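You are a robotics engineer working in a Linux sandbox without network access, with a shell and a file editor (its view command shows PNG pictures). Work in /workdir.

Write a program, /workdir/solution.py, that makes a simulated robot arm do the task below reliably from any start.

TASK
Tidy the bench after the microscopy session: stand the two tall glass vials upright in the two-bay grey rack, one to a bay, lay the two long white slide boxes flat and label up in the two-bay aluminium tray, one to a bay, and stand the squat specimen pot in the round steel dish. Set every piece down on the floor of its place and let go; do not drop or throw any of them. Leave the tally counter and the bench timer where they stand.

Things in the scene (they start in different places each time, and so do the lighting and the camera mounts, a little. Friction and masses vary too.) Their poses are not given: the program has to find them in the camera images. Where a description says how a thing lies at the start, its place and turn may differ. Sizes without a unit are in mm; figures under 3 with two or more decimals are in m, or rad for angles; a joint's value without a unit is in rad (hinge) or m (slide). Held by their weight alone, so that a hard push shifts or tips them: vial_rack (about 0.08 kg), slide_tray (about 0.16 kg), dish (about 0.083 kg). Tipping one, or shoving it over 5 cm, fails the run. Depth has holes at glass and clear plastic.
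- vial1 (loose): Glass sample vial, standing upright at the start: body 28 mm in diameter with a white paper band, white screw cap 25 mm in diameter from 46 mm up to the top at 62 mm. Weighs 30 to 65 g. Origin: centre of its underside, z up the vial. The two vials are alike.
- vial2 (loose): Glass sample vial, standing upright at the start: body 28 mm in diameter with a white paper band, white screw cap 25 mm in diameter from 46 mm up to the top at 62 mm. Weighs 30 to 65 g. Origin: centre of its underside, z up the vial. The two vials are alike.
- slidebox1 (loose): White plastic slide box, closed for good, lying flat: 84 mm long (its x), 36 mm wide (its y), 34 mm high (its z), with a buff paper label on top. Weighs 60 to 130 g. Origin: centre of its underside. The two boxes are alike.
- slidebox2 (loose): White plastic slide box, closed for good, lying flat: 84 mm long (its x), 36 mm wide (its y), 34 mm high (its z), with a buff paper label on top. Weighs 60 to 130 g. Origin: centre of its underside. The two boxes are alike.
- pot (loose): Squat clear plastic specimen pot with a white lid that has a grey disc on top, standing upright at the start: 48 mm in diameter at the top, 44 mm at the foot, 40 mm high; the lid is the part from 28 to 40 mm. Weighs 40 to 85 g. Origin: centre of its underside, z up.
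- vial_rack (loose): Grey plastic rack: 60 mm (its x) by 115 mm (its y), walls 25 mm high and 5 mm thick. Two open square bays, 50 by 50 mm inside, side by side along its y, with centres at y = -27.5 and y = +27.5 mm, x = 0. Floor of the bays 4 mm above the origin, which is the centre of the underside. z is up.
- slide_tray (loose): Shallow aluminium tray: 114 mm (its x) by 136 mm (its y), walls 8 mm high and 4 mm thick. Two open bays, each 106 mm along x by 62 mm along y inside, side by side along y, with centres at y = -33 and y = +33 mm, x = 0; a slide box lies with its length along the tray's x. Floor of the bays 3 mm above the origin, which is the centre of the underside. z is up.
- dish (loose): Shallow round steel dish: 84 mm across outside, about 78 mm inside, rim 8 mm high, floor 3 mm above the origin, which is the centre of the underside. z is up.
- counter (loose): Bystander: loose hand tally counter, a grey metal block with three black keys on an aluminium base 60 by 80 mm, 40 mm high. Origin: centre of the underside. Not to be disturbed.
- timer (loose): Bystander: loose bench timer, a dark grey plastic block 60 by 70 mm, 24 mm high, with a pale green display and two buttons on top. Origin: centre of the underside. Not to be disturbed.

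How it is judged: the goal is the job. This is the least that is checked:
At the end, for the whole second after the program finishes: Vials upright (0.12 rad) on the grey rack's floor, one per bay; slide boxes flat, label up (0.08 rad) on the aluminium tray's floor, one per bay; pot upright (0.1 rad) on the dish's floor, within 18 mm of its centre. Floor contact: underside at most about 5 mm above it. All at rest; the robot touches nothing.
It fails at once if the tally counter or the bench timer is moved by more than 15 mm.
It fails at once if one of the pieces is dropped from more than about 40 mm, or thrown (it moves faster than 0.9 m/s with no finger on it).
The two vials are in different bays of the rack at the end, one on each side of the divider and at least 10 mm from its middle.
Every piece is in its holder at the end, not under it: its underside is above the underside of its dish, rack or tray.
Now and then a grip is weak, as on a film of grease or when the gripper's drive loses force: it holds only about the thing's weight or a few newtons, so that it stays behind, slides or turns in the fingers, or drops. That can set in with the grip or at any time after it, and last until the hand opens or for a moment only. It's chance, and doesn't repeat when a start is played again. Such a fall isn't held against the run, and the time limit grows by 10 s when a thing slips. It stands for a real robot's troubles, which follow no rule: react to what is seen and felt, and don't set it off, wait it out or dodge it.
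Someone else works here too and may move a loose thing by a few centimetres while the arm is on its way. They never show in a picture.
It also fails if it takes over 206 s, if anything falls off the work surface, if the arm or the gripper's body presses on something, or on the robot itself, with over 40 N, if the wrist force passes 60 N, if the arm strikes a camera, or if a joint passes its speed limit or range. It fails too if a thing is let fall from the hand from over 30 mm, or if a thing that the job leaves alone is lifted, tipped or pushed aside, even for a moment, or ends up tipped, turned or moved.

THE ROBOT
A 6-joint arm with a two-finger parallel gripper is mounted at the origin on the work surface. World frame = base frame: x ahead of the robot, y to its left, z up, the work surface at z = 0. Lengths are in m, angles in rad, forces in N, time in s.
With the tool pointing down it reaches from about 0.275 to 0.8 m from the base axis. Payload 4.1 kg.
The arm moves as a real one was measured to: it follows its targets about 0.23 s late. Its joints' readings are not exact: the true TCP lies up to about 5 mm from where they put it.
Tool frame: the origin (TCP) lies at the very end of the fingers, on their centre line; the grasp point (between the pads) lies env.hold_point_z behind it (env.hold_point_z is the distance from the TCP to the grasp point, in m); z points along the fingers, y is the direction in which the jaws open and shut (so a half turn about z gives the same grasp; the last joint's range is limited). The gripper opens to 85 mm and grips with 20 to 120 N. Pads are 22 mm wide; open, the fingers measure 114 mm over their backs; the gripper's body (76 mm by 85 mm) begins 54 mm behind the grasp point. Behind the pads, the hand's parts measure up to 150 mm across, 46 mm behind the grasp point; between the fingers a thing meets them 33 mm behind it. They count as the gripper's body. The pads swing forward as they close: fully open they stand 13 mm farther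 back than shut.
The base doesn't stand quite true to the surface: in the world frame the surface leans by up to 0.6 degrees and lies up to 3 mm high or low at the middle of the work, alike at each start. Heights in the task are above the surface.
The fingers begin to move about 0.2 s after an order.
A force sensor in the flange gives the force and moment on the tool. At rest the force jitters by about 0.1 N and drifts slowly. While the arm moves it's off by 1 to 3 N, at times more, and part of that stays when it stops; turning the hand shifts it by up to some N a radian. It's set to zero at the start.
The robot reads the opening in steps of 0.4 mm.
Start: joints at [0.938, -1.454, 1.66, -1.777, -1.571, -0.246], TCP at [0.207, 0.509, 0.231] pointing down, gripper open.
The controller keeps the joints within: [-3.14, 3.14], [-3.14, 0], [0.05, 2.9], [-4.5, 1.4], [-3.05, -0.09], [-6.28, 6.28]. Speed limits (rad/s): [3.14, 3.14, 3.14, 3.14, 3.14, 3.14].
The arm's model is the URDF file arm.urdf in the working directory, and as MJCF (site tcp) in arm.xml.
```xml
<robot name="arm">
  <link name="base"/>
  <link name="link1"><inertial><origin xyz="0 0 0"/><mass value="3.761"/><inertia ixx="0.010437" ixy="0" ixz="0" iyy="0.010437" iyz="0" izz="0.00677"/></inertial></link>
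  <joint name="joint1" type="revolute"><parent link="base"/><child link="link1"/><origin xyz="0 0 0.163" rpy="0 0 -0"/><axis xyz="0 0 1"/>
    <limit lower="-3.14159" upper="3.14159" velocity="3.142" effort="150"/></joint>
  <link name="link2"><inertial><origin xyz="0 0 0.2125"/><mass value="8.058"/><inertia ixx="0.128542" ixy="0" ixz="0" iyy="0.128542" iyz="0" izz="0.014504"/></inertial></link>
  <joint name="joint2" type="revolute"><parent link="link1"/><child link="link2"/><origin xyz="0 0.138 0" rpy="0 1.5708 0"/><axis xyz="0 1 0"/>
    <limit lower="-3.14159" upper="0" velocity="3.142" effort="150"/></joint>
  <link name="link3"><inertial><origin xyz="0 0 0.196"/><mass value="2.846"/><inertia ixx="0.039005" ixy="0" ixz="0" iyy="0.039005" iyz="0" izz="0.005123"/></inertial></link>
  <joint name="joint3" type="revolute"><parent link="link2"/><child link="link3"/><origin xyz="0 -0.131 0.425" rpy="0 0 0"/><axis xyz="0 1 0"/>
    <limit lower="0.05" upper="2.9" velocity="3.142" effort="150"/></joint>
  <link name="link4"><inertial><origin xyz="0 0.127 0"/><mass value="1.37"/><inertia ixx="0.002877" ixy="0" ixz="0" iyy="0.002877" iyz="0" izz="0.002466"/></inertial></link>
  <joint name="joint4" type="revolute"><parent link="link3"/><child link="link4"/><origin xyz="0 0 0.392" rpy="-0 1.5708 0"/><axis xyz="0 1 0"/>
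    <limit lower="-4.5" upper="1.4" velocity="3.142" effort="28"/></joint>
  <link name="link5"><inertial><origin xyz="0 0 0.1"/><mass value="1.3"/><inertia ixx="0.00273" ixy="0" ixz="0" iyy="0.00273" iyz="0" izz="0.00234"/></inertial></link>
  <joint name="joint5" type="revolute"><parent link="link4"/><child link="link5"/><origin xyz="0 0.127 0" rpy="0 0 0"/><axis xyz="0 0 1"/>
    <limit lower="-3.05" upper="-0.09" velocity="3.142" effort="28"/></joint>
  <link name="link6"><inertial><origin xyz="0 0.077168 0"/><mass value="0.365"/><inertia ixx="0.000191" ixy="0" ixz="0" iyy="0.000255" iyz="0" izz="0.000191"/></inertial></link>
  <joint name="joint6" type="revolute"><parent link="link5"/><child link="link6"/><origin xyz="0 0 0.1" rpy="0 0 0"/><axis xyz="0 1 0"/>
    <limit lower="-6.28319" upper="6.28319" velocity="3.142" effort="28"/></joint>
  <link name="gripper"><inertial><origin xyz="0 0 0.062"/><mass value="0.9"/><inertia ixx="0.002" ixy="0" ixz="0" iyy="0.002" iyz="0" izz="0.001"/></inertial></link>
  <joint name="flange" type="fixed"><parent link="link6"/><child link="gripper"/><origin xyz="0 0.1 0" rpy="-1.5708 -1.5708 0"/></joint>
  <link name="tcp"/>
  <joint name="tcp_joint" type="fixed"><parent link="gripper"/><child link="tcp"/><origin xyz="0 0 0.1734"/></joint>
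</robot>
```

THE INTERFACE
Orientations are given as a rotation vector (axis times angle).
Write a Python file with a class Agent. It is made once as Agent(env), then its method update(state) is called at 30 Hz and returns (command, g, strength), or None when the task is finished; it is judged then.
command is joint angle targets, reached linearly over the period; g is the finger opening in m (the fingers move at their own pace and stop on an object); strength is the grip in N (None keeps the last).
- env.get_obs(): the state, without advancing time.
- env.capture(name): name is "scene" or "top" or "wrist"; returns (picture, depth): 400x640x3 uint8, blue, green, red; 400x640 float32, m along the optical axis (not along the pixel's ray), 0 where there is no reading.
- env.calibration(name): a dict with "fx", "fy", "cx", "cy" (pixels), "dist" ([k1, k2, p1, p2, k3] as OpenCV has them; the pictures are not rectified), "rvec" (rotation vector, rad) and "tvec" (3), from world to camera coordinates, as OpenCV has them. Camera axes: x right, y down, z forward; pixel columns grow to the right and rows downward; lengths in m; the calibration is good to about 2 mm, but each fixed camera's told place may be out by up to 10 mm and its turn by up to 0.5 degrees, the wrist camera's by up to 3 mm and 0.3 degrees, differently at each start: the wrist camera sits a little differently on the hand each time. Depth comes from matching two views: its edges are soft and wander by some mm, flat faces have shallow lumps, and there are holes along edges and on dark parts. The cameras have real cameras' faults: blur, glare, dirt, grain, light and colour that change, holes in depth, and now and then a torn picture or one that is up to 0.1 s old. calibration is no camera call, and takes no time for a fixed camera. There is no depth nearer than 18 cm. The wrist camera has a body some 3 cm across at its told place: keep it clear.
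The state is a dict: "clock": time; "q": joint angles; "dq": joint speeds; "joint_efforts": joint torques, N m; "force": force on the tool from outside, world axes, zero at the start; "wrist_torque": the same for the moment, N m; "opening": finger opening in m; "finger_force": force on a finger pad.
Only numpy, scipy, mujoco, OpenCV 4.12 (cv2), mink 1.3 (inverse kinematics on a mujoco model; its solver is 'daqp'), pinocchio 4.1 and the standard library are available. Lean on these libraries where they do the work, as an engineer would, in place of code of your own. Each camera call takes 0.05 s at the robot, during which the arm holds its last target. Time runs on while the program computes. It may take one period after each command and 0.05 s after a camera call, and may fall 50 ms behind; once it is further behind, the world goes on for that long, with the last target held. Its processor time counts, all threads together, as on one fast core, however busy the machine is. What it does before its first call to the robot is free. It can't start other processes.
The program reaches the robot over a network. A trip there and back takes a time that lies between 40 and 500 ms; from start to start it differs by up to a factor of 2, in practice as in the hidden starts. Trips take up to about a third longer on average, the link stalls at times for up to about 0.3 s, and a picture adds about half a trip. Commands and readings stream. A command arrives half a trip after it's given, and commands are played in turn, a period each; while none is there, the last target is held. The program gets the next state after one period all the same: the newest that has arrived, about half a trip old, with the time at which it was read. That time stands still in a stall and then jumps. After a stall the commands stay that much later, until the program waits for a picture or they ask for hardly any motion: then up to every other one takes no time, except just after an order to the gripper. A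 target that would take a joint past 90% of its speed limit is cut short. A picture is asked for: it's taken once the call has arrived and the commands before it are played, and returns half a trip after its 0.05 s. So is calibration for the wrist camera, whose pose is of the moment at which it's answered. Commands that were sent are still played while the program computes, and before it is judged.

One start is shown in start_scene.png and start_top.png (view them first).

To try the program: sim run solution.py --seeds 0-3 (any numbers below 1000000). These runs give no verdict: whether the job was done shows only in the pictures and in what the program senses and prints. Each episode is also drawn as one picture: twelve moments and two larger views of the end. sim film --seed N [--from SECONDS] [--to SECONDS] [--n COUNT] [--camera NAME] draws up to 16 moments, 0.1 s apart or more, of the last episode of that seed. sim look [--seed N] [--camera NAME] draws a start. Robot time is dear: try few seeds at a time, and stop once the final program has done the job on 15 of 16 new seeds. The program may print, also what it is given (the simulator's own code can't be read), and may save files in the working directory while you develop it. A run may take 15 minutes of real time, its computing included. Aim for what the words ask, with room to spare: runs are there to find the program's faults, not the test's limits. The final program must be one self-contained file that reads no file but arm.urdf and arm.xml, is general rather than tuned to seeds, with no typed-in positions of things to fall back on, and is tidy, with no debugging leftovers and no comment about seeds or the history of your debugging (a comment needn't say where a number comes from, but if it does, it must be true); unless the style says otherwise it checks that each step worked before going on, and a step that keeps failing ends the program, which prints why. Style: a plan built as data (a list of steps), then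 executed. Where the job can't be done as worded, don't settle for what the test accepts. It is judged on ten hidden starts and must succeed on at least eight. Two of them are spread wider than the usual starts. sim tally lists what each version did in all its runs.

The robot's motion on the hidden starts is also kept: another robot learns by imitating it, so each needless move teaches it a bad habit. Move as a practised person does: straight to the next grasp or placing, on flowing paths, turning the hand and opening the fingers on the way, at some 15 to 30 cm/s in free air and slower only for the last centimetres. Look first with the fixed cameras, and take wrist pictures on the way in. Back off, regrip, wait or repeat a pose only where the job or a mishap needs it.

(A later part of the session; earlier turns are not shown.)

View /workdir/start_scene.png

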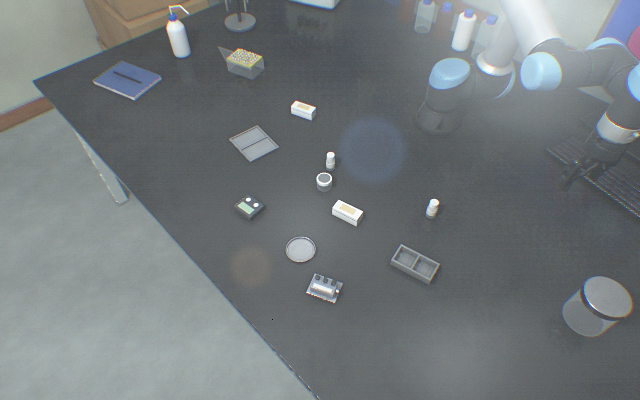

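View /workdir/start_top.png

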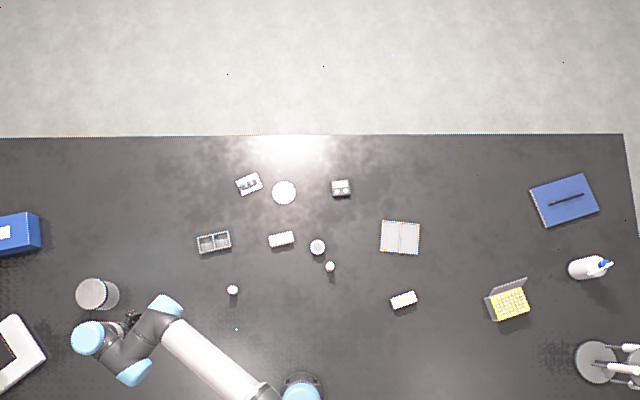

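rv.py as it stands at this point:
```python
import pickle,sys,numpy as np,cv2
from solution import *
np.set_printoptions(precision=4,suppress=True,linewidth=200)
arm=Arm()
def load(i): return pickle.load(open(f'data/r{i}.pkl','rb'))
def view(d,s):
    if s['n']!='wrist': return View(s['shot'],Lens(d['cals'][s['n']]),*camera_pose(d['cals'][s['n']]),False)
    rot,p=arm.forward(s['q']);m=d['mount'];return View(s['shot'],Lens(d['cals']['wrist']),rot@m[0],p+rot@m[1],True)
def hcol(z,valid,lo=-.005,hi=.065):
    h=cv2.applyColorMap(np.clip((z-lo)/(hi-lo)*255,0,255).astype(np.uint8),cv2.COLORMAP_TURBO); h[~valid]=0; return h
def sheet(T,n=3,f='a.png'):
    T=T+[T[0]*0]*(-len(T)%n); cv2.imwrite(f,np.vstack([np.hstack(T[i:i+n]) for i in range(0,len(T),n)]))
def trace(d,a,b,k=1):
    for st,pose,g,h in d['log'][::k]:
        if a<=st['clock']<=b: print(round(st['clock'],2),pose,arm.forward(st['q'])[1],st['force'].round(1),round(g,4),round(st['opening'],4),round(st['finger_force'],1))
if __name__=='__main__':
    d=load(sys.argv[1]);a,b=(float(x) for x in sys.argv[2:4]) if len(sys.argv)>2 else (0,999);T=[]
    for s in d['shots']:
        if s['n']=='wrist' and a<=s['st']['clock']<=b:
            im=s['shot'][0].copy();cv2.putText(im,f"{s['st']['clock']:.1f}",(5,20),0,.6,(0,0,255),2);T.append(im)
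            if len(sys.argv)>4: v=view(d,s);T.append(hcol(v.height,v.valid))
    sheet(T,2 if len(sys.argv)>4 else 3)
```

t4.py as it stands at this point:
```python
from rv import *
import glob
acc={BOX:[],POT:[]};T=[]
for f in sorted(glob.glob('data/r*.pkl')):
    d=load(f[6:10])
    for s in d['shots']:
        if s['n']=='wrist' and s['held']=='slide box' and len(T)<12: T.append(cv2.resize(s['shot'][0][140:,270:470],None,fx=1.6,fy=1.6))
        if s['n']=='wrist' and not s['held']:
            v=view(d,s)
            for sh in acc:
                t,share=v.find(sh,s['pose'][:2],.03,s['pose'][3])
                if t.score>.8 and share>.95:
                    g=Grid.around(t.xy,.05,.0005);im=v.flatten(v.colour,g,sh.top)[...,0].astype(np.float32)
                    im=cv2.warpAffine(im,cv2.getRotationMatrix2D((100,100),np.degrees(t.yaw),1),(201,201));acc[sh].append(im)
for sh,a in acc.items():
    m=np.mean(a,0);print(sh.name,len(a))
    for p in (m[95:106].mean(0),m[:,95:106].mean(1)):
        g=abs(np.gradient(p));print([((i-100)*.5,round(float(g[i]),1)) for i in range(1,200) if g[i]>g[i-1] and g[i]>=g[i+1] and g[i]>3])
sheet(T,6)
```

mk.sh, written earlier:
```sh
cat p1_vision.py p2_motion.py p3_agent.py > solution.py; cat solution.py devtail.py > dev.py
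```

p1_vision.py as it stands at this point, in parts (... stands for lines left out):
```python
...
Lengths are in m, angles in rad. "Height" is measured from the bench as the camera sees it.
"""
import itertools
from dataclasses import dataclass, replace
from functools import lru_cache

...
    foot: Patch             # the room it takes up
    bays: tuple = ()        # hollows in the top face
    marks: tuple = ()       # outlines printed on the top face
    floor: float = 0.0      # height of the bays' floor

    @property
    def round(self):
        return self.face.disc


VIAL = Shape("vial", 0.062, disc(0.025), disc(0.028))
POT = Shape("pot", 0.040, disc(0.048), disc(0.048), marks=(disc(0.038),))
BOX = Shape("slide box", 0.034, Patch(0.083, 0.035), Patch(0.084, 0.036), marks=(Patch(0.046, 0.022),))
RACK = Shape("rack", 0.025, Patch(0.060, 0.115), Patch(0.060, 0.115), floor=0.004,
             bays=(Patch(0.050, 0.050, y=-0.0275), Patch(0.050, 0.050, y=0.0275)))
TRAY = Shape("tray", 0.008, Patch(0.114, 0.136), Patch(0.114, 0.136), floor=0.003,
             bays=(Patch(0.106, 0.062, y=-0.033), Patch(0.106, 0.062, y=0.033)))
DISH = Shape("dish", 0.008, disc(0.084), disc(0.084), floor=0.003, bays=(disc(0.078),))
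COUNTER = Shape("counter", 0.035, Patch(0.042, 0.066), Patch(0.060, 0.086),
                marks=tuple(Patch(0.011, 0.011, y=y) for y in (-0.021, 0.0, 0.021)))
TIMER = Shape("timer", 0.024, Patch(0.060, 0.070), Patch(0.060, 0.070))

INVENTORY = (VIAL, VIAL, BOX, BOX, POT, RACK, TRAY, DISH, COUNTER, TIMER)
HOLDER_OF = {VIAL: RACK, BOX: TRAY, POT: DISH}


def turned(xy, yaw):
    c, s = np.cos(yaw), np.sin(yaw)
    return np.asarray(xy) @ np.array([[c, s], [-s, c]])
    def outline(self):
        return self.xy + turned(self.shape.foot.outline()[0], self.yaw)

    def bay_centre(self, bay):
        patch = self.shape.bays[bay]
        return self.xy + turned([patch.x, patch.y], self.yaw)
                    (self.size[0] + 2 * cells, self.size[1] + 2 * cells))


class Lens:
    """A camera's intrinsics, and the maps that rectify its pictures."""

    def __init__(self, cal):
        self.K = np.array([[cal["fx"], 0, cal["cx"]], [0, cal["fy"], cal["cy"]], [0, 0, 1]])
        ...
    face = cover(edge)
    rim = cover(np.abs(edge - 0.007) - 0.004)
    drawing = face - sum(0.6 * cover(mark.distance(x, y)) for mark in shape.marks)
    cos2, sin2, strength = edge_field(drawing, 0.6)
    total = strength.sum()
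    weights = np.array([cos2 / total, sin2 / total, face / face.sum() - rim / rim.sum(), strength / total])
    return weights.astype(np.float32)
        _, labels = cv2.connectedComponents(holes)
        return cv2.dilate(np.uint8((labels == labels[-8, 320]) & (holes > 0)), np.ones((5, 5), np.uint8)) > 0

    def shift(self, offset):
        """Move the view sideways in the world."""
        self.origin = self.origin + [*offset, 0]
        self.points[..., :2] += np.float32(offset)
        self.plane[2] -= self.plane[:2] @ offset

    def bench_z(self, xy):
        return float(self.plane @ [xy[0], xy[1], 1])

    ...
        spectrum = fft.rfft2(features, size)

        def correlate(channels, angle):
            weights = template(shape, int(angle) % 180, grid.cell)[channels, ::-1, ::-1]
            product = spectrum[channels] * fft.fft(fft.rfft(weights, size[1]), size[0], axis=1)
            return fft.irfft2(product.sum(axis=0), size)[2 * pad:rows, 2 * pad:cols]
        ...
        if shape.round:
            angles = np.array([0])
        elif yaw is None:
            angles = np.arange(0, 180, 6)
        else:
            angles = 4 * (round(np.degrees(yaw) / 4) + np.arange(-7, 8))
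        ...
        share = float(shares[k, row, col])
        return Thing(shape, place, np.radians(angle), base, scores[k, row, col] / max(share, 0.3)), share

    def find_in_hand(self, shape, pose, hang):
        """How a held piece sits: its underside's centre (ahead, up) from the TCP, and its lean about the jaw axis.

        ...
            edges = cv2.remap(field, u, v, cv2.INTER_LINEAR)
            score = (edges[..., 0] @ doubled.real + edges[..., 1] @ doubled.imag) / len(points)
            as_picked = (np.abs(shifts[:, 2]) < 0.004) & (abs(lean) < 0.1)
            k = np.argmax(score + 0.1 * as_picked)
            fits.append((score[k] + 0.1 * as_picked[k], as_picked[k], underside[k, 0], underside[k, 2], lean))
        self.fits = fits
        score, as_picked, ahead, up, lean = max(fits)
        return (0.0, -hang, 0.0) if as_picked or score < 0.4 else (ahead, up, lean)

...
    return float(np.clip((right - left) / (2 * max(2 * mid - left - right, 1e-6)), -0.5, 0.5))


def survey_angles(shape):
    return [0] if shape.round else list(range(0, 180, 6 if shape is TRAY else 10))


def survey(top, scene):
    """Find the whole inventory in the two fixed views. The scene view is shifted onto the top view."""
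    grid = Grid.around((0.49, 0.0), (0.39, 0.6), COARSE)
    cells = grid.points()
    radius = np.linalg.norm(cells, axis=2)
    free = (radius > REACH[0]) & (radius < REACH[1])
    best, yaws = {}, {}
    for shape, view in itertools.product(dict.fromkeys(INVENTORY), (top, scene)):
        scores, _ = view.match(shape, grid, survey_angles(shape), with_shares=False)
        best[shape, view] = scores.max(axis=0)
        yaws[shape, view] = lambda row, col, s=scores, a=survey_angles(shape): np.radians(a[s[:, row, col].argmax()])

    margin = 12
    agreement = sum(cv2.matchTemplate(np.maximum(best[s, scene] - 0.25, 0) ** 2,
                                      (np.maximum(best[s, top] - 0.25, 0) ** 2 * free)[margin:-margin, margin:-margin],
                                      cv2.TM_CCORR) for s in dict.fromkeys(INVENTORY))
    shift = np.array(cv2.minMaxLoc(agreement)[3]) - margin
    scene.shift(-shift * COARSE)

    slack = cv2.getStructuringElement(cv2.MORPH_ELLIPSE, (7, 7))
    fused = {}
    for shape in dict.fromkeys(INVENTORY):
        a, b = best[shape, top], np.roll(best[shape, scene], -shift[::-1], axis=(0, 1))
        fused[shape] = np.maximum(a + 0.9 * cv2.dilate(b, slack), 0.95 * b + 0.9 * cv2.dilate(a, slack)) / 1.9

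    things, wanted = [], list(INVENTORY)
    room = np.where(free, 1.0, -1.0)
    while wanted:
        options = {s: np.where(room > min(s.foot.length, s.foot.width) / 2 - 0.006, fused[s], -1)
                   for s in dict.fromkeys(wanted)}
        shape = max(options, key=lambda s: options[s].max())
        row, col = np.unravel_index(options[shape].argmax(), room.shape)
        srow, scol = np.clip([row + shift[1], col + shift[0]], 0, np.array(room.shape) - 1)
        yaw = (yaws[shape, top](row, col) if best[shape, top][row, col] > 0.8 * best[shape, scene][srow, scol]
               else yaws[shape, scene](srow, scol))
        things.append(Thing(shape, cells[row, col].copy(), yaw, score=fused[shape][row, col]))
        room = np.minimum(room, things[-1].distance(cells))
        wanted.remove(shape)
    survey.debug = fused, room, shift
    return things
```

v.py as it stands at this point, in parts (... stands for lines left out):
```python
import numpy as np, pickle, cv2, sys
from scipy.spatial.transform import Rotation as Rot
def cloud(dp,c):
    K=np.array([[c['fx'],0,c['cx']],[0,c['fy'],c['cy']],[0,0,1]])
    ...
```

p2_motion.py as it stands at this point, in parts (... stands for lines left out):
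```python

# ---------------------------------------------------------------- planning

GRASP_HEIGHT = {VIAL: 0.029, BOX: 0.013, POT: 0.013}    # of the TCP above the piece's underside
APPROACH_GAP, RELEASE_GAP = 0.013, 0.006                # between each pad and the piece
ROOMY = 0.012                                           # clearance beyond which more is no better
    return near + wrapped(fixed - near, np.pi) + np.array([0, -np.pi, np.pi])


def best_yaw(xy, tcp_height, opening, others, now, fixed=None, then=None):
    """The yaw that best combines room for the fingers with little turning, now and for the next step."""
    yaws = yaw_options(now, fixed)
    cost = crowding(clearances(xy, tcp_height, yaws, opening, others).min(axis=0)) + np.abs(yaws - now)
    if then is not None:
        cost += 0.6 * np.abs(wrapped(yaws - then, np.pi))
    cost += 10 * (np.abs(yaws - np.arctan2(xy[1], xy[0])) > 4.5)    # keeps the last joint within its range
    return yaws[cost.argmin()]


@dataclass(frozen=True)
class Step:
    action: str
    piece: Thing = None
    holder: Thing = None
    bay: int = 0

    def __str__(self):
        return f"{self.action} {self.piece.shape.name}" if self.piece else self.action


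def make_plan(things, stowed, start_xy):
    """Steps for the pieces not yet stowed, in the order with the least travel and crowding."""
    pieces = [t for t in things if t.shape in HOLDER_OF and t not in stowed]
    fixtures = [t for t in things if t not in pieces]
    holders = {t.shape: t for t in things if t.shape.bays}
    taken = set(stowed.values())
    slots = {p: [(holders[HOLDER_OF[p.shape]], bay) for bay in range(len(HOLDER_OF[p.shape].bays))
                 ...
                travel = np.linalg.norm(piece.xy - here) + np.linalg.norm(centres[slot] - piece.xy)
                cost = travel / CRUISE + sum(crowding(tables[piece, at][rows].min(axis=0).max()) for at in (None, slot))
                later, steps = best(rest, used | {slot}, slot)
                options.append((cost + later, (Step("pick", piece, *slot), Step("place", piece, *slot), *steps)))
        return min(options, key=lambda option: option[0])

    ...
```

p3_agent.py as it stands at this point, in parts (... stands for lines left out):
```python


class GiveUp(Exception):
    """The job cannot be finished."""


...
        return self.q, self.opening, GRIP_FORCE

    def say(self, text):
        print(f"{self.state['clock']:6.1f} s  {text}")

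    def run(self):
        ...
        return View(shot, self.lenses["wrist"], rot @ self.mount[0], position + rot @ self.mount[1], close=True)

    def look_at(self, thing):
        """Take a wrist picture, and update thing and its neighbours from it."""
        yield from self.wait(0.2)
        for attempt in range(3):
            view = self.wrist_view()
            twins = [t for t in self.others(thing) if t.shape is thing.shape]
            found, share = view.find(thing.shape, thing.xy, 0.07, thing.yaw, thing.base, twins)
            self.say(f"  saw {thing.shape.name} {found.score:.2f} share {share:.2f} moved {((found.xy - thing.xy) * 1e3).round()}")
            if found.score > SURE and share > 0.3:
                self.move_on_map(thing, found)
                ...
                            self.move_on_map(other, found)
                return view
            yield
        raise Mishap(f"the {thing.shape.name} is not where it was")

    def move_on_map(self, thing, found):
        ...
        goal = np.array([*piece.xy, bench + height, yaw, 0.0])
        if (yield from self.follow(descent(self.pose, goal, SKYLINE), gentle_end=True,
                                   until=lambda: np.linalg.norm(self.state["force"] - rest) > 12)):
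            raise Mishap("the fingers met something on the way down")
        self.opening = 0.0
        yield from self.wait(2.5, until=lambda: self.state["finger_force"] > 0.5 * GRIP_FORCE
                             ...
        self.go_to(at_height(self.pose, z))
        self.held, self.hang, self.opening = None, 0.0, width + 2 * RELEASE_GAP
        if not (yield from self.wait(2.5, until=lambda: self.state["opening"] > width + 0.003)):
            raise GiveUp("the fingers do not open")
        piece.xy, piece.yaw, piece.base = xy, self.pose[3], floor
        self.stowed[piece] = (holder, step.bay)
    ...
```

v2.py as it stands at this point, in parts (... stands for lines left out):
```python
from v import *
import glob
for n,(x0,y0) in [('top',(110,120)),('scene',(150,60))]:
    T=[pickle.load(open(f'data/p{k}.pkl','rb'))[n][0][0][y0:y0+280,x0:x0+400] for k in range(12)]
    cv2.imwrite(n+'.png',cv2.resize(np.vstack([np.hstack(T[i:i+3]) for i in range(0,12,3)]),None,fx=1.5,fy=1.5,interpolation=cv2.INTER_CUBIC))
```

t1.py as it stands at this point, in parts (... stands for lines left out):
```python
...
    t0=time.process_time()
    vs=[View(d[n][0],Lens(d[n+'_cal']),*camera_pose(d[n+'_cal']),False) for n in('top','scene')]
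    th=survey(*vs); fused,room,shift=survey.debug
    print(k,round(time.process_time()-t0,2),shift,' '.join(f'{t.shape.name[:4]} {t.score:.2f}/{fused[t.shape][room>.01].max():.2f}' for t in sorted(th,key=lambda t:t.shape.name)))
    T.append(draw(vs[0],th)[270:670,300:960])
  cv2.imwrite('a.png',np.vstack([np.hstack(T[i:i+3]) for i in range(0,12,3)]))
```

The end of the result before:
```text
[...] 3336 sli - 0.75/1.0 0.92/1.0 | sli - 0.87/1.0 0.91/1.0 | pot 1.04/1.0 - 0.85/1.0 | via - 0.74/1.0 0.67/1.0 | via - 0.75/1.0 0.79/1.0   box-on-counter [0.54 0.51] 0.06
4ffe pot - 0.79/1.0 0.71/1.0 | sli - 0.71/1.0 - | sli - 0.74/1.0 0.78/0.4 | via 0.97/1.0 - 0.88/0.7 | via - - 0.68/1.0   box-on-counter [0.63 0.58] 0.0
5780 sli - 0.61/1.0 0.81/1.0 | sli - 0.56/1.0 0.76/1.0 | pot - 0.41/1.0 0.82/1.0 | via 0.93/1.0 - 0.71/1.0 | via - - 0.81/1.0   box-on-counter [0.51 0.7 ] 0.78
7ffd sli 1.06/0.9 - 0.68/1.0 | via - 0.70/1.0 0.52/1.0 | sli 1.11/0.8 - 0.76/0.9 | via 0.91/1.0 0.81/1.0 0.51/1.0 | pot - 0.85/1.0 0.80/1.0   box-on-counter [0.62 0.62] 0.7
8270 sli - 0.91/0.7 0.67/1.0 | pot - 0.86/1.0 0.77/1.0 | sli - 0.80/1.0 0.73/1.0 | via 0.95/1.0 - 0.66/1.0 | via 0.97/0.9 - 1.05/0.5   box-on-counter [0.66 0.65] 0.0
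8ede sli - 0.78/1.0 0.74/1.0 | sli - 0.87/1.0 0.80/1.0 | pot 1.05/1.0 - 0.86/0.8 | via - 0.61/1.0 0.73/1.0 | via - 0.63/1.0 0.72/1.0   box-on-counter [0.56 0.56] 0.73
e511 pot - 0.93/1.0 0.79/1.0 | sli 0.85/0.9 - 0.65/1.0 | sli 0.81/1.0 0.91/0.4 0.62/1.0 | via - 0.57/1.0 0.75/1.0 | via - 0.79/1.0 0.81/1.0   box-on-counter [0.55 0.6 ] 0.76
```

```bash
cd /workdir; cat > t4.py <<'E'
from rv import *
import glob
T=[]
for f in sorted(glob.glob('data/r*.pkl')):
    d=load(f[6:10])
    for s in d['shots']:
        if s['n']=='wrist':
            v=view(d,s);c=[x for x in s['things'] if x[0]=='counter'][0]
            t,share=v.find(COUNTER,c[1],.03,c[2])
            if share>.95 and len(T)<12 and t.score>.3:
                print(round(t.score,2),end=' ')
                g=Grid.around(t.xy,.06,.0004);M=cv2.getRotationMatrix2D((150,150),np.degrees(t.yaw),1)
                h=v.flatten(v.height,g,.035,-1,0)
                for im in (v.flatten(v.colour,g,.035),hcol(h,h>-1,0,.045)):
                    im=cv2.warpAffine(im,M,(301,301));im[::25,::25]=255;T.append(im)
                print(np.percentile(h[130:170,130:170],[20,50]))
sheet(T,6)
E
python t4.py
```

View /workdir/a.png

```text
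0.66 [0.0321 0.0354]
0.68 [0.0322 0.0352]
```

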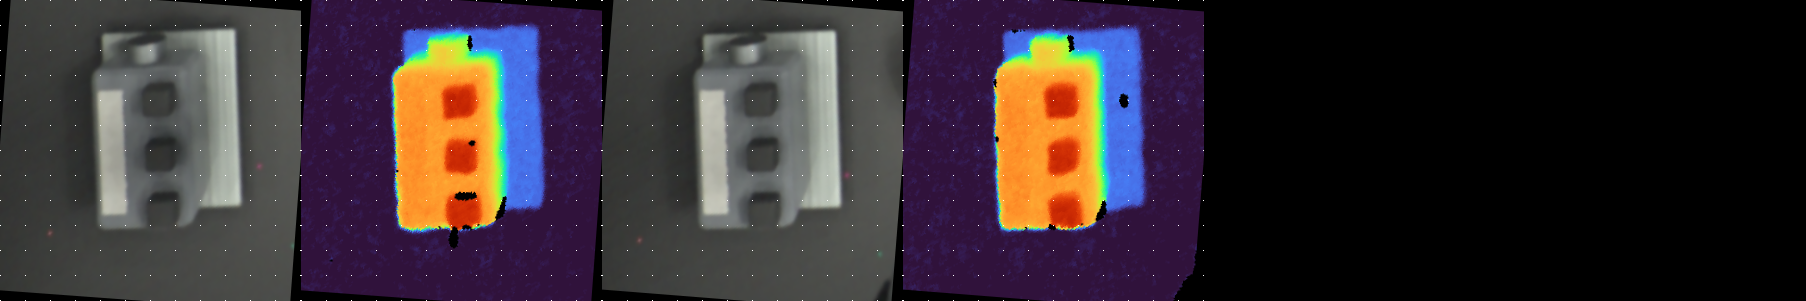

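```bash
cd /workdir; python - <<'E'
s=open('p1_vision.py').read()
a=s.index('COUNTER = Shape'); b=s.index('TIMER = ')
s=s[:a]+'''COUNTER = Shape("counter", 0.034, Patch(0.040, 0.064), Patch(0.070, 0.084),
                marks=tuple(Patch(0.013, 0.013, y=y) for y in (-0.022, 0.0, 0.022)))
'''+s[b:]
s=s.replace('''
INVENTORY =''','''# A piece that has fallen over lies with its x axis running from its foot to its top.
VIAL_LYING = Shape("fallen vial", 0.026, Patch(0.062, 0.027), Patch(0.062, 0.028),
                   opaque=(Patch(0.016, 0.016, x=0.023), Patch(0.020, 0.016, x=-0.008)))
POT_LYING = Shape("fallen pot", 0.042, Patch(0.040, 0.046), Patch(0.040, 0.048),
                  opaque=(Patch(0.012, 0.028, x=0.014),))

INVENTORY =''')
s=s.replace("POT: DISH}\n","POT: DISH}\nFALLEN = {VIAL: VIAL_LYING, POT: POT_LYING}\nUPRIGHT = {lying: standing for standing, lying in FALLEN.items()}\n")
s=s.replace('''    floor: float''','''    opaque: tuple = ()      # the parts of the top face that give depth, if not all of it does
    floor: float''')
s=s.replace('''        return self.face.disc
''','''        return self.face.disc

    @property
    def period(self):
        """The turn, in degrees, after which it looks the same."""
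        return 1 if self.round else 360 if self.opaque else 180
''')
s=s.replace("int(angle) % 180","int(angle) % shape.period").replace("np.arange(0, 180, 6)","np.arange(0, shape.period, 6)")
s=s.replace('''    cos2, sin2, strength = edge_field(drawing, 0.6)
''','''    if shape.opaque:
        solid = sum(cover(part.distance(x, y)) for part in shape.opaque)
        face, rim = solid, rim + face - solid
    cos2, sin2, strength = edge_field(drawing, 0.6)
''')
a=s.index('def survey_angles'); 
s=s[:a]+'''def survey_angles(shape):
    return range(0, shape.period, 6 if shape is TRAY else 10)


def survey(top, scene):
    """Find the whole inventory in the two fixed views, in the top view's frame."""
    shapes = list(dict.fromkeys(INVENTORY))
    cells = BENCH.points()
    radius = np.linalg.norm(cells, axis=2)
    in_reach = (radius > REACH[0]) & (radius < REACH[1])
    maps = {(shape, view): view.match(shape, BENCH, survey_angles(shape), with_shares=False)[0]
            for shape in shapes for view in (top, scene)}
    best = {key: scores.max(axis=0) for key, scores in maps.items()}

    # The two cameras disagree by up to some centimetres: find the shift that lines their peaks up.
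    margin = 12
    peaks = {key: np.maximum(scores - 0.25, 0) ** 2 * in_reach for key, scores in best.items()}
    agreement = sum(cv2.matchTemplate(peaks[s, scene], peaks[s, top][margin:-margin, margin:-margin], cv2.TM_CCORR)
                    for s in shapes)
    shift = np.array(cv2.minMaxLoc(agreement)[3][::-1]) - margin
    slack = cv2.getStructuringElement(cv2.MORPH_ELLIPSE, (7, 7))
    fused = {}
    for shape in shapes:
        a, b = best[shape, top], np.roll(best[shape, scene], -shift, axis=(0, 1))
        fused[shape] = np.maximum(a + 0.9 * cv2.dilate(b, slack), 0.95 * b + 0.9 * cv2.dilate(a, slack)) / 1.9

    def best_in(shape, region):
        cell = np.unravel_index(np.where(region, fused[shape], -1).argmax(), region.shape)
        shifted = np.clip(cell + shift, 0, np.array(region.shape) - 1)
        by_angle = max(maps[shape, top][(..., *cell)], 0.8 * maps[shape, scene][(..., *shifted)], key=np.max)
        return Thing(shape, cells[cell].copy(), np.radians(survey_angles(shape)[by_angle.argmax()]),
                     score=fused[shape][cell])

    # Take the clearest matches first, then settle jointly which thing stands at which site.
    sites, wanted, room = [], list(INVENTORY), np.where(in_reach, 1.0, -1.0)
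    while wanted:
        thing = max((best_in(s, room > min(s.foot.length, s.foot.width) / 2 - 0.010) for s in set(wanted)),
                    key=lambda t: t.score)
        sites.append(np.linalg.norm(cells - thing.xy, axis=2) < 0.012)
        room = np.minimum(room, thing.distance(cells))
        wanted.remove(thing.shape)
    fit = [[fused[shape][site].max() for site in sites] for shape in INVENTORY]
    survey.fit = np.array(fit)
    return [best_in(INVENTORY[i], sites[j]) for i, j in zip(*linear_sum_assignment(fit, maximize=True))]
'''
a=s.index("    def shift(self"); b=s.index("    def bench_z"); s=s[:a]+s[b:]
s=s.replace("from scipy.spatial","from scipy.optimize import linear_sum_assignment\nfrom scipy.spatial")
s=s.replace('''

class Lens:''','''

BENCH = Grid.around((0.49, 0.0), (0.39, 0.6), COARSE)


class Lens:''')
s=s.replace("        self.fits = fits\n","").replace("0.1 * as_picked","0.12 * as_picked")
s=s.replace("from dataclasses import dataclass, replace","from collections import Counter\nfrom dataclasses import dataclass")
s=s.replace('''    def find_in_hand''','''    def base_of(self, thing):
        """The height of a thing's underside, from the depth on its top face."""
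        grid = Grid.around(thing.xy, 0.045, FINE)
        heights = self.flatten(self.height, grid, thing.base + thing.shape.top, -1, cv2.INTER_NEAREST)
        x, y = np.moveaxis(thing.local(grid.points()), 2, 0)
        inside = np.min([part.distance(x, y) for part in thing.shape.opaque or (thing.shape.face,)], axis=0) < -0.003
        heights = heights[inside & (heights > 0)]
        return max(float(np.median(heights)) - thing.shape.top, 0.0) if len(heights) > 8 else thing.base

    def shows_label(self, box):
        """False if a box's top is plainly bare: no yellower in the middle than at the ends."""
        grid = Grid.around(box.xy, 0.045, FINE)
        colour = self.flatten(self.colour, grid, box.base + BOX.top).astype(float)
        x, y = np.abs(np.moveaxis(box.local(grid.points()), 2, 0))
        middle = np.median(colour[(x < 0.019) & (y < 0.008)], axis=0)
        ends = np.median(colour[(x > 0.027) & (x < 0.037) & (y < 0.012)], axis=0)
        return middle.min() > 240 or (middle[2] - middle[0]) - (ends[2] - ends[0]) > 5

    def find_in_hand''')
s=s.replace('''    def bay_centre''','''    def bay_holding(self, piece):
        """The bay that a piece stands in, or None."""
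        x, y = self.local(piece.outline()).T
        if HOLDER_OF.get(piece.shape) is self.shape and piece.base < self.shape.floor + 0.004:
            for bay, patch in enumerate(self.shape.bays):
                if patch.distance(x, y).max() < 0.001:
                    return bay
        return None

    def bay_centre''')
open('p1_vision.py','w').write(s)

s=open('p2_motion.py').read()
s=s.replace(", then=None):",'):').replace(", now and for the next step","").replace('''    if then is not None:
        cost += 0.6 * np.abs(wrapped(yaws - then, np.pi))
''','')
s=s.replace("GRASP_HEIGHT = {VIAL: 0.029, BOX: 0.013, POT: 0.013}    # of the TCP above the piece's underside",
"""GRASP_HEIGHT = {VIAL: 0.029, BOX: 0.013, POT: 0.013,    # of the TCP above the piece's underside
                VIAL_LYING: 0.010, POT_LYING: 0.014}
LYING_GRIP = {VIAL_LYING: 0.033, POT_LYING: 0.024}      # of the TCP from a fallen piece's foot
LYING_TILT = np.radians(-30)                            # of the hand on a fallen piece; a quarter turn on, it stands""")
s=s.replace('''@dataclass(frozen=True)
class Step:''','''def standing_spot(near, others, now):
    """A free place and yaw at which the hand, tilted across the arm, can stand a fallen piece up."""
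    spots = Grid.around(near, 0.24, 0.03).points().reshape(-1, 2)
    radius = np.linalg.norm(spots, axis=1)
    room = Patch(0.24, 0.14, x=-0.06)
    points = np.vstack([np.vstack([t.outline(), t.xy]) for t in others])
    options = []
    for xy in spots[(radius > 0.31) & (radius < 0.68) & (spots[:, 0] > 0.25) & (np.abs(spots[:, 1]) < 0.4)]:
        for yaw in np.arctan2(xy[1], xy[0]) + np.array([-np.pi / 2, np.pi / 2]):
            gap = room.distance(*turned(points - xy, -yaw).T).min()
            options.append((10 * crowding(gap) + np.linalg.norm(xy - near) / CRUISE + abs(yaw - now), *xy, yaw))
    _, x, y, yaw = min(options)
    return np.array([x, y]), yaw


@dataclass(frozen=True)
class Step:''')
s=s.replace('''    pieces = [t for t in things if t.shape in HOLDER_OF and''','''    for thing in things:
        if thing.shape in UPRIGHT:
            return [Step("pick_fallen", thing), Step("stand_up", thing)]
    pieces = [t for t in things if t.shape in HOLDER_OF and''')
s=s.replace('''in the order with the least travel and crowding."""''','''in the order with the least travel and crowding.

    A fallen piece is stood up first; the rest is planned after that.
    """''')
s=s.replace('Step("pick", piece, *slot)','Step("pick", piece)')
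s=s.replace('''    piece: Thing = None''','''    thing: Thing = None''').replace('''f"{self.action} {self.piece.shape.name}" if self.piece else''','''f"{self.action}: {self.thing.shape.name}" if self.thing else''')
open('p2_motion.py','w').write(s)
E
cat > p3_agent.py <<'E'


# ---------------------------------------------------------------- doing

SURE, LIKELY, FAINT = 0.62, 0.48, 0.33      # match scores
TRIES = 4                                   # mishaps allowed for one thing
CREEP = 0.004                               # m/s, feeling for the floor
TOUCH, KNOCK = 2.5, 10.0                    # N


class Mishap(Exception):
    """A step did not work. lost is the thing that has to be found again, if any."""

    def __init__(self, reason, lost=None):
        super().__init__(reason)
        self.lost = lost


class GiveUp(Exception):
    """The job cannot be finished."""


class Agent:
    def __init__(self, env):
        self.env = env
        self.arm = Arm()
        for shape in set(INVENTORY):
            for degrees in survey_angles(shape):
                template(shape, degrees, COARSE)
            for degrees in range(0, shape.period, 4):
                template(shape, degrees, FINE)

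        self.state = env.get_obs()
        self.q = np.array(self.state["q"])
        self.arm.target.update(self.q)
        rot, position = self.arm.forward(self.q)
        self.pose = np.array([*position, np.arctan2(rot[1, 0], rot[0, 0]), 0.0])
        self.opening = 0.085

        self.cals = {name: env.calibration(name) for name in ("top", "scene", "wrist")}
        self.lenses = {name: Lens(cal) for name, cal in self.cals.items()}
        camera_rot, camera_origin = camera_pose(self.cals["wrist"])
        self.mount = rot.T @ camera_rot, rot.T @ (camera_origin - position)

        self.things = []
        self.rough = {}         # thing -> its surveyed place, until the wrist camera has seen it
        self.survey_errors = []
        self.stowed = {}        # piece -> (holder, bay)
        self.held = None
        self.hang = 0.0         # how far the held piece's underside is below the TCP
        self.script = self.run()

    def update(self, state):
        self.state = state
        try:
            next(self.script)
        except StopIteration:
            self.say("done")
            return None
        except GiveUp as reason:
            self.say(f"stopped: {reason}")
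            return None
        return self.q, self.opening, GRIP_FORCE

    def say(self, text):
        print(f"{self.state['clock']:6.1f} s  {text}")

    def run(self):
        """Survey, plan, and carry the steps out; after a mishap, mend the plan."""
        self.survey_bench()
        plan, mishaps = [], Counter()
        while True:
            plan = plan or make_plan(self.things, self.stowed, self.pose[:2])
            step = plan.pop(0)
            self.say(step)
            try:
                yield from getattr(self, step.action)(step)
            except Mishap as mishap:
                self.say(f"mishap: {mishap}")
                culprit = mishap.lost or step.thing
                mishaps[culprit] += 1
                if mishaps[culprit] > TRIES:
                    raise GiveUp(f"'{step}' keeps failing: {mishap}") from None
                plan = [step, *plan] if self.held else []
                if mishap.lost:
                    plan.insert(0, Step("search", mishap.lost))
            else:
                if step.action == "check":
                    return

    # ---- steps

    def pick(self, step):
        piece, shape = step.thing, step.thing.shape

        def choose_yaw():
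            return best_yaw(piece.xy, piece.base + GRASP_HEIGHT[shape], shape.foot.width + 2 * APPROACH_GAP,
                            self.others(piece), self.pose[3], None if shape.round else piece.yaw)

        yaw = choose_yaw()
        if not self.hovering(piece.xy, yaw):
            yield from self.hover_over(piece.xy, yaw, shape.foot.width + 2 * APPROACH_GAP)
        view = yield from self.look_at(piece)
        if shape is BOX and not view.shows_label(piece):
            self.say("no label to be seen on this slide box")
        yield from self.grasp(piece, piece.xy, choose_yaw(), 0.0, view)

    def place(self, step):
        piece, shape, holder = step.thing, step.thing.shape, step.holder

        def choose_yaw():
            return best_yaw(holder.bay_centre(step.bay), holder.shape.floor + self.hang,
                            shape.foot.width + 2 * RELEASE_GAP, self.others(piece), self.pose[3],
                            None if shape.round else holder.yaw)

        yield from self.hover_over(holder.bay_centre(step.bay), choose_yaw())
        view = yield from self.look_at(holder)
        xy, yaw = holder.bay_centre(step.bay), choose_yaw()

        # If the piece has slid or turned in the fingers, the hand makes up for it.
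        ahead, up, lean = view.find_in_hand(shape, self.pose, self.hang)
        shifted = (ahead, up, lean) != (0.0, -self.hang, 0.0)
        if shifted:
            self.say(f"the {shape.name} has slid {1000 * (-up - self.hang):.0f} mm and turned {lean:.2f} rad")
        ahead, _, up = Rotation.from_euler("y", -lean).apply([ahead, 0, up])
        floor_z = view.bench_z(xy) + holder.shape.floor
        goal = np.array([*(xy - turned([ahead, 0], yaw)), floor_z - up, yaw, lean])
        yield from self.set_down(goal, above=0.007 if shifted else 0.0015,
                                 lowest=min(goal[2], floor_z + self.hang) - 0.006)
        piece.xy, piece.yaw, piece.base = xy, yaw, holder.shape.floor
        self.stowed[piece] = (holder, step.bay)

    def pick_fallen(self, step):
        piece, shape = step.thing, step.thing.shape

        def hand_yaw():
            azimuth = np.arctan2(piece.xy[1], piece.xy[0])
            return azimuth + wrapped(piece.yaw - azimuth)

        yield from self.hover_over(piece.xy, hand_yaw(), shape.foot.width + 2 * APPROACH_GAP)
        view = yield from self.look_at(piece)
        xy = piece.xy + turned([LYING_GRIP[shape] - shape.foot.length / 2, 0], piece.yaw)
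        if not 0.2 < np.linalg.norm(xy + turned([0.137, 0], piece.yaw)) < 0.86:
            raise GiveUp(f"the {shape.name} lies where the tilted hand cannot reach it")
        yield from self.grasp(piece, xy, hand_yaw(), LYING_TILT, view)
        self.hang = LYING_GRIP[shape]

    def stand_up(self, step):
        piece, shape = step.thing, step.thing.shape
        xy, yaw = standing_spot(piece.xy, self.others(piece), self.pose[3])
        above = np.array([*xy, SKYLINE + self.hang + 0.01, yaw, LYING_TILT + np.pi / 2])
        yield from self.follow(arc(self.pose, above, SKYLINE + 0.015))
        yield from self.wait(0.3)
        goal = at_height(above, self.bench.bench_z(xy) + self.hang)
        yield from self.set_down(goal, above=0.006, lowest=goal[2] - 0.008)
        piece.shape, piece.base = UPRIGHT[shape], 0.0
        piece.xy = xy - turned([shape.foot.width / 2 - GRASP_HEIGHT[shape], 0], yaw)

    def search(self, step):
        """Find a lost thing: with the wrist camera where it was last, else where the fixed cameras suggest."""
        thing = step.thing
        self.stowed.pop(thing, None)
        standing = UPRIGHT.get(thing.shape, thing.shape)
        postures = [standing, *([FALLEN[standing]] if standing in FALLEN else [])]
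        others = [t for t in self.others(thing) if t is not self.held]
        avoid = [t for t in others if not t.shape.bays]
        bases = (0.0, RACK.top) if standing in HOLDER_OF else (0.0,)

        def places():
            yield thing.xy
            guesses = [view.find(shape, BENCH.points().mean(axis=(0, 1)), 0.55, avoid=others)[0]
                       for view in self.fixed_views() for shape in postures]
            yield from (t.xy for t in sorted(guesses, key=lambda t: -t.score)
                        if t.score > FAINT and REACH[0] < np.linalg.norm(t.xy) < REACH[1] - 0.08)

        for xy in places():
            yield from self.hover_over(xy, self.pose[3], None if self.held else 0.085)
            yield from self.wait(0.2)
            view = self.wrist_view()
            self.update_map(view, [t for t in others if t.shape.bays])
            sightings = [view.find(shape, xy, 0.11, base=base, avoid=avoid) for shape in postures for base in bases]
            found, share = max(sightings, key=lambda sighting: sighting[0].score * min(sighting[1], 0.6))
            self.say(f"  search {[(t.shape.name, t.base, round(float(t.score), 2), round(s, 2)) for t, s in sightings]} {view.base_of(found):.4f} {found.xy}")
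            if found.score > SURE and share > 0.3:
                break
        else:
            raise GiveUp(f"the {standing.name} cannot be found in a posture that can be handled")
        thing.shape = found.shape
        self.move_on_map(thing, found)
        if standing in HOLDER_OF:
            thing.base = view.base_of(found)
            if standing is BOX and not view.shows_label(thing):
                raise GiveUp("a slide box has rolled over, and cannot be turned label up")
            holder = next(t for t in others if t.shape is HOLDER_OF[standing])
            bay = holder.bay_holding(thing)
            if bay is not None and (holder, bay) not in self.stowed.values():
                self.stowed[thing] = (holder, bay)

    def check(self, step):
        """Draw the hand away, and see every piece standing in its holder."""
        if not self.hovering(self.pose[:2], self.pose[3]):
            yield from self.hover_over(self.pose[:2], self.pose[3])
        yield from self.wait(0.2)
        unconfirmed = dict(self.stowed)
        for view in itertools.chain([self.wrist_view()], self.fixed_views()):
            for piece, (holder, bay) in list(unconfirmed.items()):
                found, share = view.find(piece.shape, piece.xy, 0.03, piece.yaw, piece.base)
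                if found.score > (SURE if view.close else LIKELY) and share > 0.5:
                    if view.close and holder.bay_holding(found) != bay:
                        raise Mishap(f"the {piece.shape.name} is not in its bay", lost=piece)
                    del unconfirmed[piece]
            if not unconfirmed:
                return
        piece = next(iter(unconfirmed))
        raise Mishap(f"the {piece.shape.name} cannot be seen in its holder", lost=piece)

    # ---- handling

    def grasp(self, piece, xy, yaw, tilt, view):
        """From the hover, go down round the piece and close on it."""
        width, height = piece.shape.foot.width, piece.base + GRASP_HEIGHT[piece.shape]
        room = clearances(xy, height, np.array([yaw]), width, self.others(piece)).min()
        if room < RELEASE_GAP:
            raise Mishap(f"there is no room for the fingers beside the {piece.shape.name}")
        spread = width + 2 * np.clip(room / 2, RELEASE_GAP - 0.001, APPROACH_GAP)
        self.opening = spread
        rest = self.state["force"].copy()
        goal = np.array([*xy, view.bench_z(xy) + height, yaw, tilt])

        def knocked():
            return np.linalg.norm(self.state["force"] - rest) > 1.5 * KNOCK

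        if (yield from self.follow(descent(self.pose, goal, SKYLINE), gentle_end=True, until=knocked)):
            raise Mishap("the fingers met something on the way down", lost=piece)
        self.opening = 0.0
        yield from self.wait(2.0, until=lambda: self.state["finger_force"] > 0.5 * GRIP_FORCE
                             or self.state["opening"] < width - 0.007)
        self.say(f"  gap {room:.3f} grip {self.state['opening']:.4f} {self.state['finger_force']:.1f} {(self.state['force']-rest).round(1)}")
        if abs(self.state["opening"] - width) > 0.005:
            yield from self.let_go(max(spread, self.state["opening"] + 2 * RELEASE_GAP))
            raise Mishap(f"the fingers did not close on the {piece.shape.name}", lost=piece)
        self.held, self.hang = piece, GRASP_HEIGHT[piece.shape]

    def set_down(self, goal, above, lowest):
        """Lower the held piece to just above goal, creep on until it is felt to stand, and let go."""
        rest = self.state["force"][2]

        def push():
            return self.state["force"][2] - rest

        def measured_z():
            return self.arm.forward(self.state["q"])[1][2]

        path = descent(self.pose, at_height(goal, goal[2] + above), SKYLINE + self.hang)
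        yield from self.follow(path, gentle_end=True, until=lambda: push() > KNOCK)
        free = rest
        while measured_z() > lowest + 0.001:
            if measured_z() > goal[2] + above + 0.0025:
                if push() > KNOCK:
                    raise Mishap(f"the {self.held.shape.name} met something above its place")
                free += 0.3 * (self.state["force"][2] - free)
            elif self.state["force"][2] - free > TOUCH:
                break
            self.check_grip()
            self.go_to(at_height(self.pose, max(self.pose[2] - CREEP * PERIOD, lowest)))
            yield
        self.say(f"  touch at {(measured_z() - goal[2]) * 1e3:.1f} force {self.state['force'][2] - free:.1f}")
        self.go_to(at_height(self.pose, measured_z()))
        yield from self.let_go(self.held.shape.foot.width + 2 * RELEASE_GAP)

    def let_go(self, opening):
        self.held, self.hang, self.opening = None, 0.0, min(opening, 0.085)
        if not (yield from self.wait(3.0, until=lambda: self.state["opening"] > self.opening - 0.009)):
            raise GiveUp("the fingers do not open")

    def check_grip(self):
        piece = self.held
        if piece and self.state["opening"] < piece.shape.foot.width - 0.008:
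            piece.xy = self.arm.forward(self.state["q"])[1][:2]
            self.held, self.hang = None, 0.0
            raise Mishap(f"the {piece.shape.name} slipped out of the fingers", lost=piece)

    # ---- motion

    def go_to(self, pose):
        self.pose = np.array(pose)
        self.q = self.arm.inverse(self.pose)

    def follow(self, path, gentle_end=False, opening=None, until=None):
        """Stream a path; the fingers go to opening once above everything. True if until() cut it short."""
        for pose in timed(path, gentle_end):
            self.check_grip()
            if until and until():
                return True
            if opening is not None and pose[2] > SKYLINE:
                self.opening = opening
            self.go_to(pose)
            yield
        return False

    def wait(self, seconds, until=None):
        """Hold still. True if until() cut it short."""
        for _ in range(round(seconds / PERIOD)):
            self.check_grip()
            if until and until():
                return True
            yield
        return False

    def hover_over(self, xy, yaw, opening=None):
        end = np.array([*xy, HOVER, yaw, 0.0])
        yield from self.follow(arc(self.pose, end, SKYLINE + self.hang), opening=opening)

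    def hovering(self, xy, yaw):
        return np.linalg.norm(self.pose[:3] - [*xy, HOVER]) < 0.025 and abs(self.pose[3] - yaw) < 0.3

    # ---- looking

    def others(self, thing):
        return [t for t in self.things if t is not thing]

    def fixed_views(self):
        for name in ("top", "scene"):
            yield View(self.env.capture(name), self.lenses[name], *camera_pose(self.cals[name]), close=False)

    def wrist_view(self):
        """A wrist picture; the arm must have settled on its target."""
        shot = self.env.capture("wrist")
        self.state = self.env.get_obs()
        self.check_grip()
        rot, position = self.arm.forward(self.q)
        self.bench = View(shot, self.lenses["wrist"], rot @ self.mount[0], position + rot @ self.mount[1], close=True)
        return self.bench

    def survey_bench(self):
        for _ in range(3):
            self.things = survey(*self.fixed_views())
            faintest = min(self.things, key=lambda t: t.score)
            if faintest.score > FAINT:
                break
            self.say(f"the {faintest.shape.name} is hard to make out")
        self.rough = {t: t.xy.copy() for t in self.things}

    def look_at(self, thing):
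        """Take a wrist picture, and update thing and its neighbours from it."""
        yield from self.wait(0.2)
        twins = [t for t in self.others(thing) if t.shape is thing.shape]
        for needed in (SURE, SURE, LIKELY):
            view = self.wrist_view()
            found, share = view.find(thing.shape, thing.xy, 0.07, thing.yaw, thing.base, twins)
            self.say(f"  saw {thing.shape.name} {found.score:.2f} share {share:.2f} moved {((found.xy - thing.xy) * 1e3).round()}")
            if found.score > needed and share > 0.25:
                self.move_on_map(thing, found)
                self.update_map(view, [t for t in self.others(thing) if t is not self.held])
                return view
            yield
        raise Mishap(f"the {thing.shape.name} is not where it was", lost=thing)

    def update_map(self, view, things):
        """Refresh those things that are in clear sight, holders first."""
        for thing in sorted(things, key=lambda t: not t.shape.bays):
            if np.linalg.norm(thing.xy - self.pose[:2]) < 0.25:
                twins = [t for t in self.others(thing) if t.shape is thing.shape and t is not self.held]
                found, share = view.find(thing.shape, thing.xy, 0.05, thing.yaw, thing.base, twins)
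                if found.score > SURE and share > 0.6:
                    self.move_on_map(thing, found)

    def move_on_map(self, thing, found):
        """Take over a wrist sighting. A holder's contents go with it, and the survey's error is learnt from it."""
        for piece, (holder, _) in self.stowed.items():
            if holder is thing:
                piece.xy = piece.xy + found.xy - thing.xy
        thing.xy, thing.yaw = found.xy, found.yaw
        if thing in self.rough:
            self.survey_errors.append(found.xy - self.rough.pop(thing))
            error = np.median([*self.survey_errors, np.zeros(2)], axis=0)
            for unseen, xy in self.rough.items():
                unseen.xy = xy + error
E
sh mk.sh; python - <<'E'
from t1 import *
for k in range(12):
    d=pickle.load(open(f'data/p{k}.pkl','rb'));t0=time.process_time()
    th=survey(*[View(d[n][0],Lens(d[n+'_cal']),*camera_pose(d[n+'_cal']),False) for n in('top','scene')])
    F=survey.fit;c=F[8].argmax()
    print(k,round(time.process_time()-t0,2),' '.join(f'{t.shape.name[:4]} {t.score:.2f}' for t in th),'| box on counter',F[2,c].round(2),'counter on other',np.sort(F[8])[-2].round(2))
E
cat > stage.py <<'E'

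class Agent(Agent):
    """Lays the first piece of the kind on its side, then does the job."""
    def run(s):
        s.survey_bench()
        kind = KIND
        p = min((t for t in s.things if t.shape is kind), key=lambda t: abs(t.xy[1]))
        yield from s.pick(Step('pick', p))
        L = FALLEN[kind]
        xy, yaw = standing_spot(p.xy, s.others(p), s.pose[3])
        yield from s.hover_over(xy, yaw); yield from s.wait(.3); v = s.wrist_view()
        g = np.array([*xy, v.bench_z(xy) + GRASP_HEIGHT[kind] + .001, yaw, 0])
        yield from s.follow(descent(s.pose, g, .1), True); yield from s.wait(.5); yield from s.let_go(kind.foot.width + .02)
        top = at_height(g, .1); yield from s.follow(bezier(s.pose, top))
        g = np.array([*(xy + turned([kind.foot.width / 2 - GRASP_HEIGHT[L], 0], yaw)), v.bench_z(xy) + LYING_GRIP[L], yaw, LYING_TILT + np.pi / 2])
        yield from s.follow(descent(s.pose, g, .09), True); s.opening = 0; yield from s.wait(1.2)
        turn = float(np.random.default_rng().uniform(-1.5, 1.5))
        top = np.array([*xy, .1, yaw + turn, LYING_TILT]); yield from s.follow(arc(s.pose, top, .09))
        s.held, s.hang = p, .02; yield from s.wait(.4)
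        g = at_height(top, v.bench_z(xy) + GRASP_HEIGHT[L])
        yield from s.set_down(g, .005, g[2] - .003)
        p.xy = xy + [.02, .01]; s.pose[3] += 0
        yield from s.hover_over(xy + [.03, 0], yaw + .7); yield from s.wait(.3)
        s.say('STAGED')
        yield from s.search(Step('search', p))
        s.survey_bench = lambda: None
        for t in s.things:
            if t is not p and t.shape in HOLDER_OF: t.shape = Shape(t.shape.name, t.shape.top, t.shape.face, t.shape.foot, floor=1e-9)
        yield from super().run()
E
(cat dev.py; echo KIND=VIAL; cat stage.py) > st.py; sim run st.py --seeds 0
```

```text
0 0.69 vial 0.82 vial 0.75 slid 0.82 slid 0.80 pot 0.88 rack 0.55 tray 0.68 dish 0.88 coun 0.67 time 0.79 | box on counter 0.56 counter on other 0.65
1 0.61 vial 0.77 vial 0.76 slid 0.83 slid 0.83 pot 0.86 rack 0.52 tray 0.69 dish 0.85 coun 0.60 time 0.83 | box on counter 0.83 counter on other 0.65
2 0.51 vial 0.83 vial 0.80 slid 0.86 slid 0.81 pot 0.87 rack 0.54 tray 0.81 dish 0.93 coun 0.67 time 0.84 | box on counter 0.64 counter on other 0.66
3 0.54 vial 0.76 vial 0.76 slid 0.84 slid 0.81 pot 0.89 rack 0.60 tray 0.78 dish 0.91 coun 0.67 time 0.76 | box on counter 0.84 counter on other 0.68
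4 0.53 vial 0.85 vial 0.83 slid 0.85 slid 0.84 pot 0.96 rack 0.53 tray 0.75 dish 0.91 coun 0.72 time 0.83 | box on counter 0.66 counter on other 0.67
5 0.59 vial 0.78 vial 0.66 slid 0.87 slid 0.86 pot 0.88 rack 0.52 tray 0.65 dish 0.84 coun 0.65 time 0.71 | box on counter 0.86 counter on other 0.67
6 0.55 vial 0.83 vial 0.80 slid 0.90 slid 0.89 pot 0.91 rack 0.61 tray 0.84 dish 0.88 coun 0.66 time 0.81 | box on counter 0.9 counter on other 0.67
7 0.56 vial 0.79 vial 0.71 slid 0.79 slid 0.74 pot 0.85 rack 0.57 tray 0.67 dish 0.84 coun 0.70 time 0.82 | box on counter 0.63 counter on other 0.63
8 0.51 vial 0.85 vial 0.67 slid 0.90 slid 0.84 pot 0.76 rack 0.54 tray 0.75 dish 0.94 coun 0.69 time 0.78 | box on counter 0.9 counter on other 0.69
9 0.52 vial 0.61 vial 0.59 slid 0.77 slid 0.69 pot 0.72 rack 0.43 tray 0.57 dish 0.63 coun 0.63 time 0.77 | box on counter 0.77 counter on other 0.63
10 0.53 vial 0.88 vial 0.86 slid 0.86 slid 0.84 pot 0.93 rack 0.57 tray 0.73 dish 0.90 coun 0.67 time 0.80 | box on counter 0.86 counter on other 0.67
11 0.62 vial 0.72 vial 0.55 slid 0.80 slid 0.77 pot 0.79 rack 0.52 tray 0.67 dish 0.85 coun 0.63 time 0.82 | box on counter 0.77 counter on other 0.66
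seed 0: ran (43.56 s, 0.78 s of it while the program computed)
  peaks (forces smoothed over 0.04 s; joint_speed as a share of its limit): {'wrist_N': 24.12, 'joint_speed': 0.36}
  printed:
    id b946
       4.4 s    saw vial 0.83 share 1.00 moved [ 2. -0.]
       6.2 s    gap 0.100 grip 0.0266 21.6 [-0.4 -1.   6.5]
      19.2 s    touch at 0.4 force 2.8
      21.3 s  STAGED
      22.3 s    search [('vial', 0.0, 0.37, 0.37), ('vial', 0.025, 0.43, 0.34), ('fallen vial', 0.0, 0.82, 1.0), ('fallen vial', 0.025, 0.41, 1.0)] 0.0012 [0.54816997 0.12237768]
      22.3 s  pick_fallen: fallen vial
      23.7 s    saw fallen vial 0.86 share 1.00 moved [ 0. -0.]
      25.8 s    gap 0.095 grip 0.0266 22.6 [ 1.4 -0.5 -1.1]
      25.8 s  stand_up: fallen vial
      31.8 s    touch at -1.8 force 4.0
      32.4 s  pick: vial
      34.5 s    saw vial 0.71 share 1.00 moved [1. 0.]
      36.3 s    gap 0.093 grip 0.0266 22.2 [-0.3  0.3  6.5]
      36.3 s  place: vial
      38.6 s    saw rack 1.03 share 0.84 moved [-7.  7.]
      40.3 s    touch at 1.8 force 5.0
      40.7 s  check
      42.2 s  done
seed 0 drawn, picture: /workdir/pics/film_25_0.png
1 run
```

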